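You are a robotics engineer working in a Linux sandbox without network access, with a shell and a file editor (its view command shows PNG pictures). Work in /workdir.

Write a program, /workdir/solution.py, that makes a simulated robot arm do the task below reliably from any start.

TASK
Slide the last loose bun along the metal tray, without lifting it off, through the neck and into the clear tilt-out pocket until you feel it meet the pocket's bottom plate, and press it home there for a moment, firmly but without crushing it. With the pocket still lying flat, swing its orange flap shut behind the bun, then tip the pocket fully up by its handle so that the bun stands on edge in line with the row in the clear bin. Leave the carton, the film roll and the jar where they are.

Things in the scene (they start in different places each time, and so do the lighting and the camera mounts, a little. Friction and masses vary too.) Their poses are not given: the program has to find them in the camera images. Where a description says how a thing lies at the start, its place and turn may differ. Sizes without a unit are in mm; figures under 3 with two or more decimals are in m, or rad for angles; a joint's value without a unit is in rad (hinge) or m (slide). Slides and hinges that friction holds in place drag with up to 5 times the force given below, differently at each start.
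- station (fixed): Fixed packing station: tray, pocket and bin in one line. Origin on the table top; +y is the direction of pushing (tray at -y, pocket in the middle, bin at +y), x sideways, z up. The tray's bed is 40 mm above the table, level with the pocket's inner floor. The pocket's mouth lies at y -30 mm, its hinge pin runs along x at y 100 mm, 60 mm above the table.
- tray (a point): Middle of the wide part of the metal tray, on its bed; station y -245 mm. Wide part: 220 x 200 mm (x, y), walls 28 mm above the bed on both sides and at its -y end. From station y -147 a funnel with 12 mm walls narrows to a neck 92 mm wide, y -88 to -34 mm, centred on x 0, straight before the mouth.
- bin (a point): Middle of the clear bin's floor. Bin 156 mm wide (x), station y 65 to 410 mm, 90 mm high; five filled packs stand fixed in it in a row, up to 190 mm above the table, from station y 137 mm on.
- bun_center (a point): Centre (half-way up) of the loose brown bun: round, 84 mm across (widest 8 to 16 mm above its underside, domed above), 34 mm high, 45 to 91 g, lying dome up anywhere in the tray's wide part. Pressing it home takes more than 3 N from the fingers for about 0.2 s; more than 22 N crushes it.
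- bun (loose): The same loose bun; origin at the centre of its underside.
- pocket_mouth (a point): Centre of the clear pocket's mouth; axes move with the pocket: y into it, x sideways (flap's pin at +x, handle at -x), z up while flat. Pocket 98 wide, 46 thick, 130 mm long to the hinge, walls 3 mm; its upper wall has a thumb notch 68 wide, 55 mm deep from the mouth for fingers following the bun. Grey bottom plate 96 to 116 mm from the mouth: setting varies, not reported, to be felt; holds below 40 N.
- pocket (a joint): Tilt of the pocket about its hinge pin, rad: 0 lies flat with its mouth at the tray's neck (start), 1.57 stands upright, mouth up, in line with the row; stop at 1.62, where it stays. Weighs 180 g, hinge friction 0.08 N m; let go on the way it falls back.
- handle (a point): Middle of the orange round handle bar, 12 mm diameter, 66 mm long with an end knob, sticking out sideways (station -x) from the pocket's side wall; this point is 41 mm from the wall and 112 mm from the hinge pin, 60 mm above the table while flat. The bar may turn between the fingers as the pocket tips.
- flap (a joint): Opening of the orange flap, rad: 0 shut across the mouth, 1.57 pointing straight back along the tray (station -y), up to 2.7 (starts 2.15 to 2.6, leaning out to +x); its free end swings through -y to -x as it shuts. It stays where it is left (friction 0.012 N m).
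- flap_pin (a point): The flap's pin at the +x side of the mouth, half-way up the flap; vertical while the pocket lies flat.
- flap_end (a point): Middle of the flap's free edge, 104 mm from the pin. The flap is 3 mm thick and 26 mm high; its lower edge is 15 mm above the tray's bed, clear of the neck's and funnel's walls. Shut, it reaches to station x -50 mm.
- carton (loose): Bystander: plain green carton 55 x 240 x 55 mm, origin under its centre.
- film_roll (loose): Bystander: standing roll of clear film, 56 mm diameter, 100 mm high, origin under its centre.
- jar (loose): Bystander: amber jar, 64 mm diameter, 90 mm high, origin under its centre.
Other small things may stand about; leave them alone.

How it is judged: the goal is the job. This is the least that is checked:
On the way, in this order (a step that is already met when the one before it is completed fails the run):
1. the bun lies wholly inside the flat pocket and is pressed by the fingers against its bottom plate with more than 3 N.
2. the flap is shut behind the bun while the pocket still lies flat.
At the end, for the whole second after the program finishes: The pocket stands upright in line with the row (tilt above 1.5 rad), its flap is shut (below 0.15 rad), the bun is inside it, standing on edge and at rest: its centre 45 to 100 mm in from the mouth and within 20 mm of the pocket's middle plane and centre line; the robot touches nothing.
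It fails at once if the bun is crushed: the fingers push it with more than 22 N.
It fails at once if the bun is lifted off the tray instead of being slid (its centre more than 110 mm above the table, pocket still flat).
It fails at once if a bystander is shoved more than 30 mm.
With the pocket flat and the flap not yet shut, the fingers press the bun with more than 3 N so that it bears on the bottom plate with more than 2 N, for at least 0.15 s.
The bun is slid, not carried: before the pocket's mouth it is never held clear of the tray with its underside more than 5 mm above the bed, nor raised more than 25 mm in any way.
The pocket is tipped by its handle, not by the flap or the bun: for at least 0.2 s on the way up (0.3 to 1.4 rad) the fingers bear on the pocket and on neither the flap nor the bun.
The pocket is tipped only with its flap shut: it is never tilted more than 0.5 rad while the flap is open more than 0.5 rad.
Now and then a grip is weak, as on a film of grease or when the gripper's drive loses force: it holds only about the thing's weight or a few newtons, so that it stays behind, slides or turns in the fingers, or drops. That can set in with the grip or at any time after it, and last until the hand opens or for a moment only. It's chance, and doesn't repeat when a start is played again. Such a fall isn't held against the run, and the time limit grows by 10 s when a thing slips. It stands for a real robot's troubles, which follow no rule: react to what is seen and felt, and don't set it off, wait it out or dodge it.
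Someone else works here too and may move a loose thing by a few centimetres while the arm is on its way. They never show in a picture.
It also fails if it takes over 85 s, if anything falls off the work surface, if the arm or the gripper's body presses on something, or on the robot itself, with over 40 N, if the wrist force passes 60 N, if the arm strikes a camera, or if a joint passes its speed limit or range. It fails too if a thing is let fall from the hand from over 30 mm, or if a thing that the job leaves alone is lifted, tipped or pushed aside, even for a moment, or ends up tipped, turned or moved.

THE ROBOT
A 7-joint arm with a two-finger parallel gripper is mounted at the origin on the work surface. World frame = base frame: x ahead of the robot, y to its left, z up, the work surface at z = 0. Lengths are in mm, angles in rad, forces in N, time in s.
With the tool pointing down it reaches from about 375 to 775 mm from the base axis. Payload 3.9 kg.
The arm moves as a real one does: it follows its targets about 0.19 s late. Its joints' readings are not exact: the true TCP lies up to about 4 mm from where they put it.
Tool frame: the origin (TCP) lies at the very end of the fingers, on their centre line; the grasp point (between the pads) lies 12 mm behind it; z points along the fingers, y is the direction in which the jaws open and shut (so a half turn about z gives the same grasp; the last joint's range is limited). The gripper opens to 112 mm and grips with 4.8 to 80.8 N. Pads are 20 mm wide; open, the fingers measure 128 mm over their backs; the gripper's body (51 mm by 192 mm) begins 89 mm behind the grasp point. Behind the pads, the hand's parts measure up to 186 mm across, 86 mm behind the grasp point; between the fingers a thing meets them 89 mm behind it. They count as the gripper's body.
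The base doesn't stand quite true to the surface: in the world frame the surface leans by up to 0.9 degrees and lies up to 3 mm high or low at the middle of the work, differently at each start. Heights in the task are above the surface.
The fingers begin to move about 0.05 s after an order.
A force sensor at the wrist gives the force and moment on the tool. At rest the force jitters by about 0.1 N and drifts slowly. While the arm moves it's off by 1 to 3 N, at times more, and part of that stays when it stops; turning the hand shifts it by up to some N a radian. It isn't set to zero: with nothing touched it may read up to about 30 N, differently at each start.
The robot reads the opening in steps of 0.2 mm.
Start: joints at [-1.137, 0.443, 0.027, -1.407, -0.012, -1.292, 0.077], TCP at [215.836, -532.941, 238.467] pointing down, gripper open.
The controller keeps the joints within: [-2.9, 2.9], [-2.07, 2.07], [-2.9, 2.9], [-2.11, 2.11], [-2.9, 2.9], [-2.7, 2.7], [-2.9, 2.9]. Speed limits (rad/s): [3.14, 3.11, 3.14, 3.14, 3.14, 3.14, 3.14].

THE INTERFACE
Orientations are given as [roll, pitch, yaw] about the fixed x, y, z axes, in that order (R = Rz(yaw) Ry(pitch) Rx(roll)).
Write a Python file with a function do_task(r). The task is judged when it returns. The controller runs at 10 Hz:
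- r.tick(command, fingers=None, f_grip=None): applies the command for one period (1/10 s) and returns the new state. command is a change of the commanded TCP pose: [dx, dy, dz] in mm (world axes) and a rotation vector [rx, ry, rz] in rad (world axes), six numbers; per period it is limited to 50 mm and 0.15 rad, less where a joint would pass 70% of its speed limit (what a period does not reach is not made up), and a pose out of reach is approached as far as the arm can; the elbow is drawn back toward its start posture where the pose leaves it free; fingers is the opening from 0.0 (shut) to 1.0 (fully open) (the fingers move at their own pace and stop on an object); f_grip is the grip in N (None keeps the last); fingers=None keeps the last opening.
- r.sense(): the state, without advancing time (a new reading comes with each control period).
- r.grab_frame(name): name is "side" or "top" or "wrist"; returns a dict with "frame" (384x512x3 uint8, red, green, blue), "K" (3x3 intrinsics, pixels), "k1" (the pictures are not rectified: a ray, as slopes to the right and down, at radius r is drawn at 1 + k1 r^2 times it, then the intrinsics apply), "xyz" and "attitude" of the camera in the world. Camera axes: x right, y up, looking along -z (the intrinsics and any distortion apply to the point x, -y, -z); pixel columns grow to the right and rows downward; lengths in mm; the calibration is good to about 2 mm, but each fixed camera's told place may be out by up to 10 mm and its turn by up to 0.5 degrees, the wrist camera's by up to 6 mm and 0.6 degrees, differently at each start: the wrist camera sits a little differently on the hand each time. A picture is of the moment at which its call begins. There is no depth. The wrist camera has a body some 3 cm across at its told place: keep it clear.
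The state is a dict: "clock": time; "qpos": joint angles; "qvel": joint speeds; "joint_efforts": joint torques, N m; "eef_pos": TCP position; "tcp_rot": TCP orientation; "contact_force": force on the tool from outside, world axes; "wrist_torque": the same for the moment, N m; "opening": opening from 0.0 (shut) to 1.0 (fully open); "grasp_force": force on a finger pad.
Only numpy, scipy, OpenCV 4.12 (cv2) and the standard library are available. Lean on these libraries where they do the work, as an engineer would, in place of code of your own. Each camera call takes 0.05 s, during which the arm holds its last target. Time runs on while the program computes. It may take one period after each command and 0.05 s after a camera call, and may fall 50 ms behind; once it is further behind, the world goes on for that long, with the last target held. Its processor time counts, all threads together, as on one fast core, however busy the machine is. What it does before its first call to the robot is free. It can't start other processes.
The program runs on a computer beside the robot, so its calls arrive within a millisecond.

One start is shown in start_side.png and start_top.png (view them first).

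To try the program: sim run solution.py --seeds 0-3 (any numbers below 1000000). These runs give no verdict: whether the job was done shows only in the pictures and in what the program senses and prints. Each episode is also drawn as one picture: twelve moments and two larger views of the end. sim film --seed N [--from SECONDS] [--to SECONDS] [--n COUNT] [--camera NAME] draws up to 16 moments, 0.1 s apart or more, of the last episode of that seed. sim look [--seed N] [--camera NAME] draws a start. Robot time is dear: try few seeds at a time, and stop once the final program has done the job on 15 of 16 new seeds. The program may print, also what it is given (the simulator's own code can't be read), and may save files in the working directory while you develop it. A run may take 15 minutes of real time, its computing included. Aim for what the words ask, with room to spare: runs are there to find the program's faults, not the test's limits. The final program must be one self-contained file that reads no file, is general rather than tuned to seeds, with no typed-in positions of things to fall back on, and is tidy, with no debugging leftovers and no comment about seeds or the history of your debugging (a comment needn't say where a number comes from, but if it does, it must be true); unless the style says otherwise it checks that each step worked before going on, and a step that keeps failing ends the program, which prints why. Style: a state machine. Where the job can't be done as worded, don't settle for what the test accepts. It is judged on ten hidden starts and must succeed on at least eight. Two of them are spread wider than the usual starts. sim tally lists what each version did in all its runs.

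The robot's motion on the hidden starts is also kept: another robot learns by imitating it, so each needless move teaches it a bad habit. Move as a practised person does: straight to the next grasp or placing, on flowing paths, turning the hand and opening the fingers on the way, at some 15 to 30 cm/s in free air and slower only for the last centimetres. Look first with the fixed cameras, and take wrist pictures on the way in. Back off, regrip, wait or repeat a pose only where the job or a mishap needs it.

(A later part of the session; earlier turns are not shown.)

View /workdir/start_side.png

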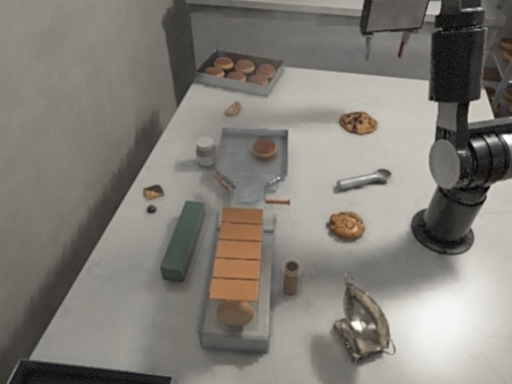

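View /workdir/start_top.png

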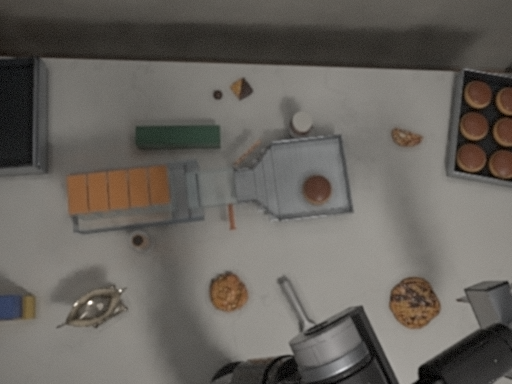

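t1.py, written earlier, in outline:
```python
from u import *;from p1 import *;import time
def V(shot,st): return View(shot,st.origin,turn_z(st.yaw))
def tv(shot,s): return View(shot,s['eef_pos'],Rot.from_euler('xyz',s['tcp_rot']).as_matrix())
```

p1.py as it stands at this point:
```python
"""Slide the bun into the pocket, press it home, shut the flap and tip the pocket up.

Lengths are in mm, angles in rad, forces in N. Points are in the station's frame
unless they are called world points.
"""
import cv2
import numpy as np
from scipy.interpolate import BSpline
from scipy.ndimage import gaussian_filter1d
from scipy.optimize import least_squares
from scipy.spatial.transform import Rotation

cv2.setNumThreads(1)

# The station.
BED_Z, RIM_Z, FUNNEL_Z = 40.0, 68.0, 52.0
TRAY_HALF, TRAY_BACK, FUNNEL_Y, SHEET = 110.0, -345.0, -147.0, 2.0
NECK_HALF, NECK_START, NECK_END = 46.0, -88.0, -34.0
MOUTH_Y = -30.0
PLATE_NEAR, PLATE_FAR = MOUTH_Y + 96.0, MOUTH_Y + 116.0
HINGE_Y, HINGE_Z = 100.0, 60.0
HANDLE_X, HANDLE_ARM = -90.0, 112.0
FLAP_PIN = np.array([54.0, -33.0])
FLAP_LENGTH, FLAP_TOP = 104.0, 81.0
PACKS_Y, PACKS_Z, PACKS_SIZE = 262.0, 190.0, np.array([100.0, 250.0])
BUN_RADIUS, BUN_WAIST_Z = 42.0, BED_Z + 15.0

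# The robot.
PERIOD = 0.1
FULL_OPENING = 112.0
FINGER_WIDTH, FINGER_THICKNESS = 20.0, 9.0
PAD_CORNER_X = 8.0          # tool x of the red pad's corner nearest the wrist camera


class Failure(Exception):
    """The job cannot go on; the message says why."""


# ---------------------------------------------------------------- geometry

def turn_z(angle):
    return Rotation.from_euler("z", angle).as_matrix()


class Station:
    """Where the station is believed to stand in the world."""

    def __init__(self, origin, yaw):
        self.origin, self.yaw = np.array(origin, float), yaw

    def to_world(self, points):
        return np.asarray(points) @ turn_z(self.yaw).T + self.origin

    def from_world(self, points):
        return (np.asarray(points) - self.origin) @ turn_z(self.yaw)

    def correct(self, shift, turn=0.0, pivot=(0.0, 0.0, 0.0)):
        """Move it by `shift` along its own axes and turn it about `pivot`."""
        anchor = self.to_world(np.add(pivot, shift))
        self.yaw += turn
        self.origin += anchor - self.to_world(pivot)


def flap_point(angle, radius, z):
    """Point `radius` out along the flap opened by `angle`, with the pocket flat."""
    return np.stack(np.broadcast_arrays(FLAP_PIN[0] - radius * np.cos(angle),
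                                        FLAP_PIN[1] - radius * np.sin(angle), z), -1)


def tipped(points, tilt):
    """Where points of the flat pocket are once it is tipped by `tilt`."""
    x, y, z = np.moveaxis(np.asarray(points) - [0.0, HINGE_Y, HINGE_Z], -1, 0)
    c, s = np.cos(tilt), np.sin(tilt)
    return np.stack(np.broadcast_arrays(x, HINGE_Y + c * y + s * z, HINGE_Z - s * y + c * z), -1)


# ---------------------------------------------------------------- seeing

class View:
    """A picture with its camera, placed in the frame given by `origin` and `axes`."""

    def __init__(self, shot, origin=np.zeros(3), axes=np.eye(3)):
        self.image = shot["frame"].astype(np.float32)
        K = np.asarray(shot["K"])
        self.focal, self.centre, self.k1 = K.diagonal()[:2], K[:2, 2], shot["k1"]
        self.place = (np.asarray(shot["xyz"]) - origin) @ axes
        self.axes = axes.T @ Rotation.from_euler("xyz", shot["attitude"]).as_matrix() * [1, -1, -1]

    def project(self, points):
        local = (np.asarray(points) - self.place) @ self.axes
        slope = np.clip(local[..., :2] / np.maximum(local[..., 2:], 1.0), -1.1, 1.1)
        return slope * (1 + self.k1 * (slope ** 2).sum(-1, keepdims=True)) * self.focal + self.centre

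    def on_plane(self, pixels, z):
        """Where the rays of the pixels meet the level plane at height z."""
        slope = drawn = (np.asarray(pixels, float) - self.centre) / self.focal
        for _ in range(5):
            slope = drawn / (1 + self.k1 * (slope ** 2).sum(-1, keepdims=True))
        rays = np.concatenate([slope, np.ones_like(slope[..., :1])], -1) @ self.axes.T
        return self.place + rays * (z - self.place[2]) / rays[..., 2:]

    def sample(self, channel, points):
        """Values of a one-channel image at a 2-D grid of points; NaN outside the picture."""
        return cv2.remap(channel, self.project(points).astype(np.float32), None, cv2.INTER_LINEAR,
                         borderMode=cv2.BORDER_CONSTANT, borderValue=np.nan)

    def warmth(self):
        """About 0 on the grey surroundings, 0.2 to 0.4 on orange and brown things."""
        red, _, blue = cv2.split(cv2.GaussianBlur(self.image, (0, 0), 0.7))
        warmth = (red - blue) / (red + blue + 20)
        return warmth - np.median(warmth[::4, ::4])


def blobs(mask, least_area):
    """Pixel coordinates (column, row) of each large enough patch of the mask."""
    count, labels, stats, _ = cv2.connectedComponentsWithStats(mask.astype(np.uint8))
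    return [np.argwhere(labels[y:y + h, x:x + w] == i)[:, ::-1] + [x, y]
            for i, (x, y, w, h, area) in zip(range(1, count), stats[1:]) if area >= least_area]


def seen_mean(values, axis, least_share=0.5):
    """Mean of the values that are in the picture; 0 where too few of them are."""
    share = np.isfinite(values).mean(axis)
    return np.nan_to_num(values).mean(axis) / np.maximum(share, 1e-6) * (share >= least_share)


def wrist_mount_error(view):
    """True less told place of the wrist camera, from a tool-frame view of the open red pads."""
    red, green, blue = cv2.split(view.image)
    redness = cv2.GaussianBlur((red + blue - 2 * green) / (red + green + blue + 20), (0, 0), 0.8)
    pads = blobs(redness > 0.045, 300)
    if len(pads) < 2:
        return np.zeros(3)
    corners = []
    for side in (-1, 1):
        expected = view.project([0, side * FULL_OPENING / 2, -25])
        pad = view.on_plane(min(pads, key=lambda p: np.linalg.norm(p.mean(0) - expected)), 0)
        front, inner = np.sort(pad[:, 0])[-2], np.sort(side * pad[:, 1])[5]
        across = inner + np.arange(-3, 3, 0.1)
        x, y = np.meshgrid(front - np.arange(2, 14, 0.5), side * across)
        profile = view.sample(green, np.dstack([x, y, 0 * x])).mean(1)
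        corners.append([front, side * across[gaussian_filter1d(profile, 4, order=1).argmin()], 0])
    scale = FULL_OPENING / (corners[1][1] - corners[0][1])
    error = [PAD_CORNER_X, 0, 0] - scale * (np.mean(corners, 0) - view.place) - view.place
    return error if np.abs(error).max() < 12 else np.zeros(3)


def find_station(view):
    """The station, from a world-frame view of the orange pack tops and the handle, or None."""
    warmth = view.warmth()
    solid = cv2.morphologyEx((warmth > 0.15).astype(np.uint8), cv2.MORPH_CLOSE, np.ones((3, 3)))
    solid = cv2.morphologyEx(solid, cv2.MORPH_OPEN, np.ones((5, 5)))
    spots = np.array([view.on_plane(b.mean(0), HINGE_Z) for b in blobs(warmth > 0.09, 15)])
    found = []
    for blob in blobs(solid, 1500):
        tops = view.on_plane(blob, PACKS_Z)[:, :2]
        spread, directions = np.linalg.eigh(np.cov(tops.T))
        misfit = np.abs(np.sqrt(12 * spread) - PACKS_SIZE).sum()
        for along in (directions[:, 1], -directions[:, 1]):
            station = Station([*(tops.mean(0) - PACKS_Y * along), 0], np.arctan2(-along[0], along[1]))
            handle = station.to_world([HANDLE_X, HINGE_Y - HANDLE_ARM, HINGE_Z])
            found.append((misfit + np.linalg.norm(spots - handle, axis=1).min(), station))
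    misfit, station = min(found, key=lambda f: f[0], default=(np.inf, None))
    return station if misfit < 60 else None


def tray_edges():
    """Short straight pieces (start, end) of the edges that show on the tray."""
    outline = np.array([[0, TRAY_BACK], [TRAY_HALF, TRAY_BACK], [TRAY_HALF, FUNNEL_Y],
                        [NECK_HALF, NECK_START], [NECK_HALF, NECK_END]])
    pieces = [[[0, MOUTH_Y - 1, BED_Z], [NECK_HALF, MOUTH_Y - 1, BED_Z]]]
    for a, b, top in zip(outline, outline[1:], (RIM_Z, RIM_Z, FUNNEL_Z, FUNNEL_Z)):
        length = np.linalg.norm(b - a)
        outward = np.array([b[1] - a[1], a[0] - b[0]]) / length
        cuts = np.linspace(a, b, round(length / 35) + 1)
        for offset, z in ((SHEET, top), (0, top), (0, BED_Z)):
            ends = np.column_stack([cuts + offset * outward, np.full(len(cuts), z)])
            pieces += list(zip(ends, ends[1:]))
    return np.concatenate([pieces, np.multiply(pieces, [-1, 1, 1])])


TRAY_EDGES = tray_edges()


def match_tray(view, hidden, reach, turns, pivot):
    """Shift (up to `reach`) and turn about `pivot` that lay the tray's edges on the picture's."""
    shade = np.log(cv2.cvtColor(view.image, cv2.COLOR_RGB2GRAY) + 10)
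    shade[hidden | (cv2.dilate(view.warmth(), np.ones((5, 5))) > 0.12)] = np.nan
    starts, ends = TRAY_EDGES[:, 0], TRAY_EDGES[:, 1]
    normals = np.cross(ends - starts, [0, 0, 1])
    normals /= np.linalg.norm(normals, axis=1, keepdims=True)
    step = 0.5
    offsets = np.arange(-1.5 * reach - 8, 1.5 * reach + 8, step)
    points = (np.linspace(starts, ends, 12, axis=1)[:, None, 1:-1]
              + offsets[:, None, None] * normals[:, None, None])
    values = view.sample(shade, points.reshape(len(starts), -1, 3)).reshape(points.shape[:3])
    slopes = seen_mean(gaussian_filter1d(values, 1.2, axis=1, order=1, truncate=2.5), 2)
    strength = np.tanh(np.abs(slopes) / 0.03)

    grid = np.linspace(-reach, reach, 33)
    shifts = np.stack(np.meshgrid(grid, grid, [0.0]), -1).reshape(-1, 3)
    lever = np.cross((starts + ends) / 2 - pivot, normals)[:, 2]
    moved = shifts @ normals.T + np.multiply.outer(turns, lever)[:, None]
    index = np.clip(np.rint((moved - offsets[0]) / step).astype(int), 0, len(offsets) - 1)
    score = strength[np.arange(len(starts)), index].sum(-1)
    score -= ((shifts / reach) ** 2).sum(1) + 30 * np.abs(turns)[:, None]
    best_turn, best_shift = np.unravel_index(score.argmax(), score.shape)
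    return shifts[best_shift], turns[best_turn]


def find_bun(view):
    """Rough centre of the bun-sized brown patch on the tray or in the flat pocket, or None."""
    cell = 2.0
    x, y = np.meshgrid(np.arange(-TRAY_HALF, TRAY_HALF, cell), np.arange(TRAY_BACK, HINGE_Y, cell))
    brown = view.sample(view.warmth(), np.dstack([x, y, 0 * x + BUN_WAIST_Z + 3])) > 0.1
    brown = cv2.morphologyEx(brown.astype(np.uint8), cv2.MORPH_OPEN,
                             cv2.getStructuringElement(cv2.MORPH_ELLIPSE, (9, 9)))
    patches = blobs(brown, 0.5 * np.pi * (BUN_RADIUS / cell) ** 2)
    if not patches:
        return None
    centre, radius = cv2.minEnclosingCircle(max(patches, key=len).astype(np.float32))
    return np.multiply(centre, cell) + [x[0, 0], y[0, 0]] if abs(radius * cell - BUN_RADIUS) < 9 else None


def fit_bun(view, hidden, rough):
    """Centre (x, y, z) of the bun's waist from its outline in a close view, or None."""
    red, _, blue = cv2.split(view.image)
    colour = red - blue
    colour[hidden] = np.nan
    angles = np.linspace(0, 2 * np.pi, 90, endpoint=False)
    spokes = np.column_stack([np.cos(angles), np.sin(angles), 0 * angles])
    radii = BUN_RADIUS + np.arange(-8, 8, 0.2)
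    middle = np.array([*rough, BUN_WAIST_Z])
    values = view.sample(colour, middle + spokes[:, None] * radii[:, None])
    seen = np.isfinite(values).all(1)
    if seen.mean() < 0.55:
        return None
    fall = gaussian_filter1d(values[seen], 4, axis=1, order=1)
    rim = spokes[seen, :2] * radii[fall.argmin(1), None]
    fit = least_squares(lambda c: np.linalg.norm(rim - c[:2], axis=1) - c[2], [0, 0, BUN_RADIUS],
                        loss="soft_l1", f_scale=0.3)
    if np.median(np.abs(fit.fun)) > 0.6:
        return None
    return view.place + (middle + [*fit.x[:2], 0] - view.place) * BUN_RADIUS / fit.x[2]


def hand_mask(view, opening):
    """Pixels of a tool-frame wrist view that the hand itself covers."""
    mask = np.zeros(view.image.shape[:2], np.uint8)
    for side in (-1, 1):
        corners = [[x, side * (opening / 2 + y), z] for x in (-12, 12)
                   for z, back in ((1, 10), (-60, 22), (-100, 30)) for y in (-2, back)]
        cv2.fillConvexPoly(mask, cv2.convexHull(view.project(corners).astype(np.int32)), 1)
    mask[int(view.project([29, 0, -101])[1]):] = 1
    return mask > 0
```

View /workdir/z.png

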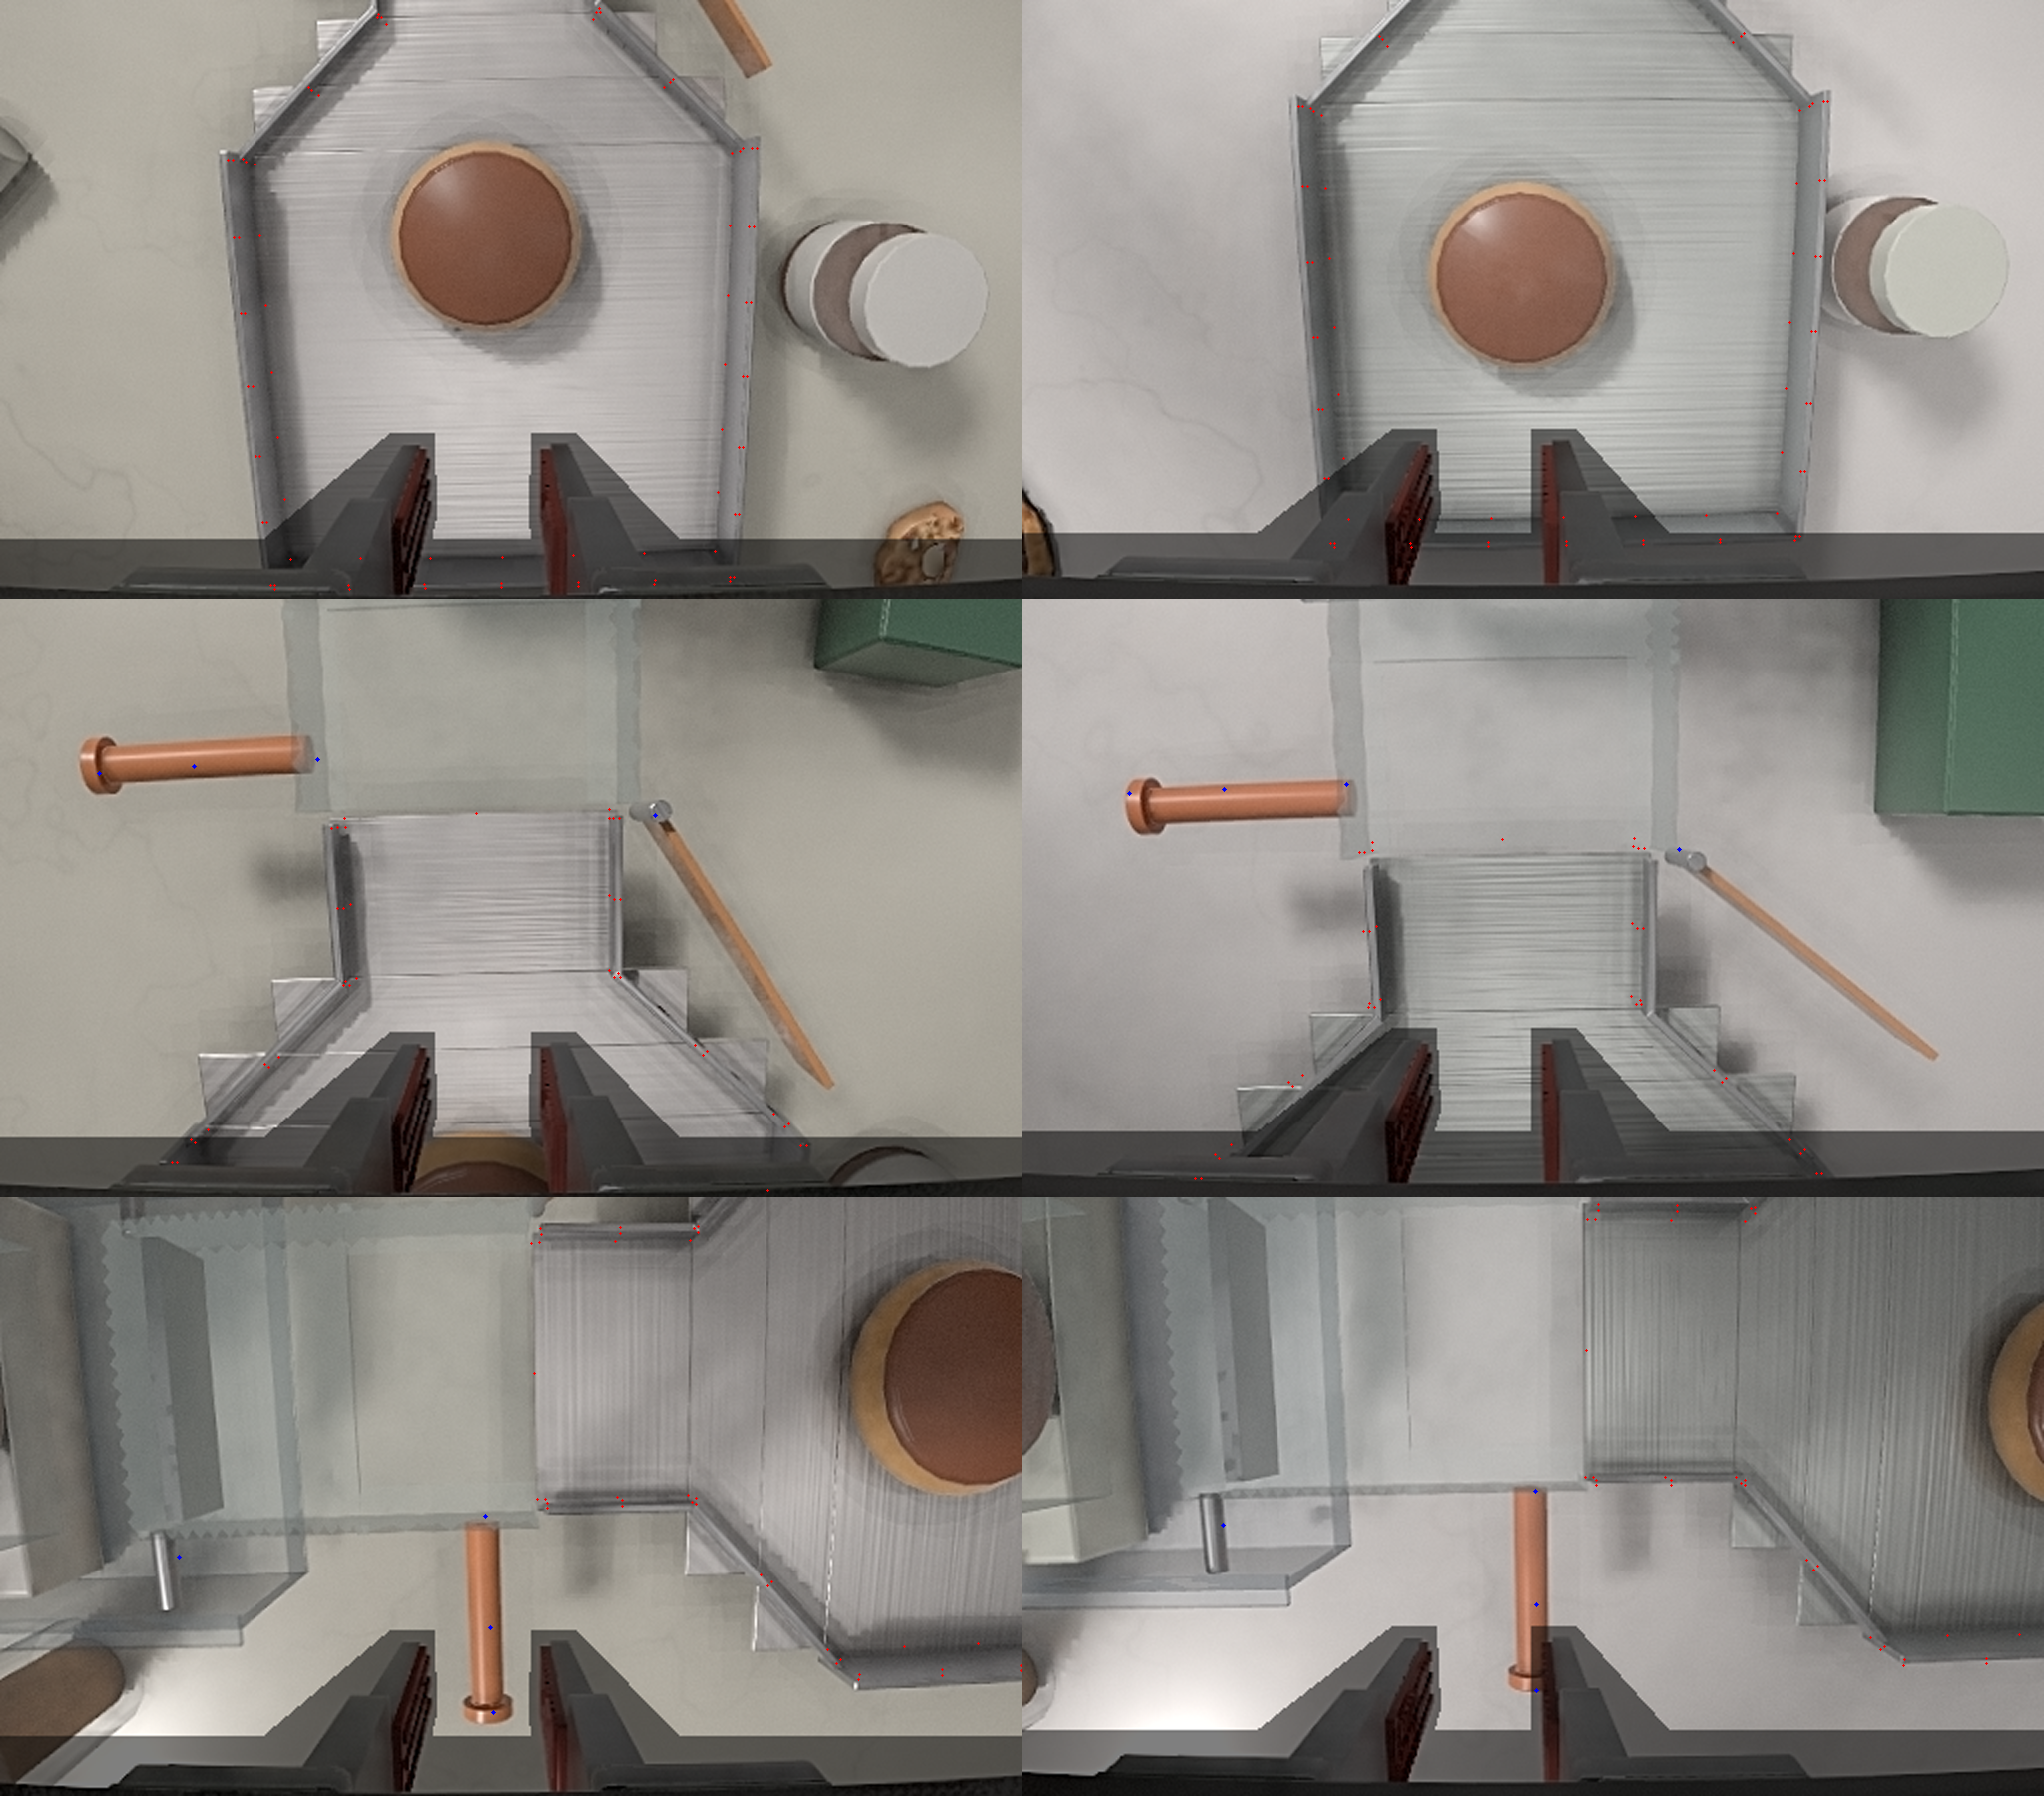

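```bash
cd /workdir; sed -i 's|scale = FULL_OPENING / (corners|scale = PAD_GAP / (corners|; s|^PAD_CORNER_X = 8.0 .*|PAD_CORNER_X = 8.3          # tool x of the red pads'"'"' corners nearest the wrist camera\nPAD_GAP = 112.9             # how far apart the open pads'"'"' tips look to the wrist camera|; s|error = \[PAD_CORNER_X, 0, 0\]|error = [PAD_CORNER_X, -0.4, 0]|' p1.py
cat > t2.py <<'E'
from t1 import *
ims=[]
for i,(ox,oy,yaw) in enumerate([(568.3,-42.5,-.197),(540.3,-36,.207),(567,-104.3,-.167),(555.3,59.3,.043)]):
    d=L(f'e{i}');t0=tv(d['F'][0],L(i)['s']);e=wrist_mount_error(t0);ec=(e@t0.axes)*[1,-1,-1];t0.place+=e;st=Station([ox,oy,0],yaw);hid=hand_mask(t0,30);O=[]
    for k,f in enumerate(d['F'][7:]):
        f['xyz']=f['xyz']+Rot.from_euler('xyz',f['attitude']).apply(ec)
        v=V(f,st);b=find_bun(v)
        if b is not None and k>1:
            c=fit_bun(v,hid,b)
            if c is not None:O.append((v.place,c));print(k,v.place,c)
    P=np.array([o[0] for o in O]);C=np.array([o[1] for o in O])
    r=least_squares(lambda x:(P+(C-P)*x[3]-x[:3]).ravel(),[0,0,0,1]);print(i,r.x,42*r.x[3])
    st.origin[2]=r.x[2]-55
    G=[f for f in d['F'] if 'still' in f]
    for f,z,ys,xs in ((G[0],68,(-290,-160),113),(G[1],68,(-290,-190),113),(G[2],52,(-80,-40),48)):
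        v=V(f,st);X=np.arange(-8,8,.2);o=[]
        for sg in(-1,1):
            x,y=np.meshgrid(sg*(xs+X),np.arange(*ys));p=np.abs(gaussian_filter1d(np.nanmean(v.sample(v.image[...,1].copy(),np.dstack([x,y,0*x+z])),0),1.5,order=1))
            o.append([(round(float(xs+X[j]),1),round(float(p[j]),1)) for j in range(1,len(X)-1) if p[j]>max(p[j-1],p[j+1],1.5)])
        print(z,o)
    row=[]
    for f,z in ((G[2],40),(G[2],52),(G[2],60)):
        x,y=np.meshgrid(np.arange(-140,140,.4),np.arange(20,-160,-.4));v=V(f,st)
        im=cv2.remap(f['frame'],v.project(np.dstack([x,y,0*x+z])).astype(np.float32),None,1);im[::25,::25]=255,0,0;im[1::25,::25]=255,0,0;im[50,::3]=0;im[::3,350]=0;row.append(im)
    ims.append(np.hstack(row))
save('z.png',np.vstack(ims))
E
python3 t2.py
```

View /workdir/z.png

```text
2 [  -6.53 -214.51  387.17] [  -5.95 -182.33   52.31]
3 [   0.09 -186.39  383.5 ] [  -5.52 -183.1    51.72]
4 [   5.14 -173.46  378.38] [  -5.26 -183.47   51.66]
5 [   5.99 -173.78  374.23] [  -5.21 -183.41   51.67]
6 [   5.71 -173.53  340.43] [  -4.81 -183.38   52.09]
7 [   5.33 -173.38  303.89] [  -4.39 -183.33   52.42]
8 [   3.84 -172.99  292.39] [  -4.23 -183.32   52.63]
9 [   5.54 -167.88  292.8 ] [  -4.19 -183.34   52.34]
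10 [   8.42 -132.4   290.98] [  -3.82 -183.73   51.86]
22 [  5.06   1.55 303.26] [  -2.29 -180.33   50.92]
23 [ -7.13 -12.86 305.02] [  -1.91 -180.34   49.99]
24 [-12.57 -16.08 308.34] [  -1.74 -180.04   50.54]
0 [  -4.18 -183.13   48.19    1.01] 42.52640758199762
68 [[(115.6, 3.7), (117.4, 1.5), (119.0, 6.1)], [(112.4, 4.8)]]
68 [[(115.8, 2.9), (116.8, 3.5), (119.2, 9.4)], [(111.6, 2.5), (114.2, 4.9)]]
52 [[(42.0, 3.7), (48.2, 11.6), (50.4, 5.4), (51.6, 5.2)], [(42.0, 3.2), (44.2, 2.2), (45.6, 6.0), (47.8, 6.0), (49.6, 6.6)]]
2 [ -39.67 -222.41  388.59] [ -19.71 -223.16   51.11]
3 [ -23.92 -203.86  384.84] [ -19.55 -223.81   50.92]
4 [ -14.78 -196.73  379.56] [ -19.46 -224.04   50.99]
5 [ -14.07 -197.42  375.24] [ -19.43 -224.04   51.04]
6 [ -14.2  -197.09  341.55] [ -19.19 -224.01   51.5 ]
7 [ -14.48 -196.8   305.02] [ -19.   -223.96   51.78]
8 [ -15.78 -195.71  293.29] [ -18.85 -223.9    51.86]
9 [ -12.51 -191.03  292.59] [ -18.85 -223.99   51.75]
1 [ -19.25 -223.66   53.9     0.99] 41.63808608524774
68 [[(112.2, 6.2), (115.4, 4.2)], [(108.6, 2.3), (111.4, 3.6)]]
68 [[(111.8, 5.4), (115.0, 7.2)], [(109.0, 2.5), (112.0, 5.0), (113.2, 3.4)]]
52 [[(40.4, 2.2), (46.0, 14.3), (48.2, 4.3), (49.2, 6.1)], [(41.0, 2.7), (44.6, 4.4), (46.8, 4.5), (48.8, 3.6)]]
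2 [   9.71 -204.17  390.64] [  12.47 -182.74   48.63]
3 [  19.   -181.    386.88] [  12.73 -183.2    48.19]
4 [  25.26 -170.86  381.41] [  12.7  -183.45   47.82]
5 [  26.07 -171.34  377.27] [  12.81 -183.48   47.83]
6 [  25.82 -171.02  343.43] [  12.63 -183.45   47.83]
7 [  25.49 -170.83  306.88] [  12.53 -183.47   48.1 ]
8 [  24.17 -170.28  295.34] [  12.54 -183.46   48.54]
9 [  26.04 -165.91  295.39] [  12.65 -183.31   48.53]
10 [  22.73 -130.31  295.08] [  12.77 -183.2    48.19]
22 [  5.65   1.07 309.12] [  11.88 -181.93   48.08]
23 [ -6.58 -13.55 310.74] [  12.54 -181.41   48.39]
24 [-11.23 -16.4  311.49] [  12.95 -180.99   49.04]
2 [  12.58 -183.23   46.15    1.01] 42.31078072785607
68 [[(111.0, 5.9), (113.0, 5.7), (114.2, 6.1)], [(107.0, 1.9), (116.8, 4.2)]]
68 [[(111.4, 4.1), (112.6, 2.4), (113.8, 9.0), (114.8, 9.4)], [(117.0, 6.5)]]
52 [[(41.8, 5.8), (45.0, 8.6), (47.0, 7.7), (48.0, 5.0)], [(44.6, 3.3), (51.8, 1.8), (53.2, 7.9)]]
2 [  17.61 -290.59  386.72] [  38.52 -250.93   49.18]
3 [  35.2  -265.59  382.96] [  38.74 -251.7    48.84]
4 [  45.58 -254.83  377.8 ] [  38.85 -252.01   48.76]
5 [  46.43 -255.36  373.57] [  38.89 -251.94   48.86]
6 [  46.21 -255.02  339.8 ] [  39.14 -251.85   49.15]
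7 [  45.88 -254.81  303.25] [  39.42 -251.79   49.57]
8 [  44.45 -254.08  291.5 ] [  39.56 -251.68   49.73]
9 [  45.46 -247.45  289.76] [  39.62 -251.77   49.67]
10 [  34.47 -194.61  291.7 ] [  40.37 -252.13   49.61]
3 [  39.24 -251.76   51.58    0.99] 41.66270638691199
68 [[(109.6, 2.7), (112.0, 4.0), (113.4, 4.0)], [(105.4, 1.7), (110.8, 10.7), (113.4, 5.4)]]
68 [[(108.6, 2.5), (109.6, 3.9), (112.2, 10.2)], [(111.8, 12.9), (114.4, 9.8), (116.0, 2.5)]]
52 [[(41.8, 8.1), (44.4, 8.3), (46.4, 10.4), (47.4, 3.6)], [(41.6, 2.4), (43.0, 4.3), (48.6, 6.9), (50.0, 1.5), (51.6, 14.9)]]
```

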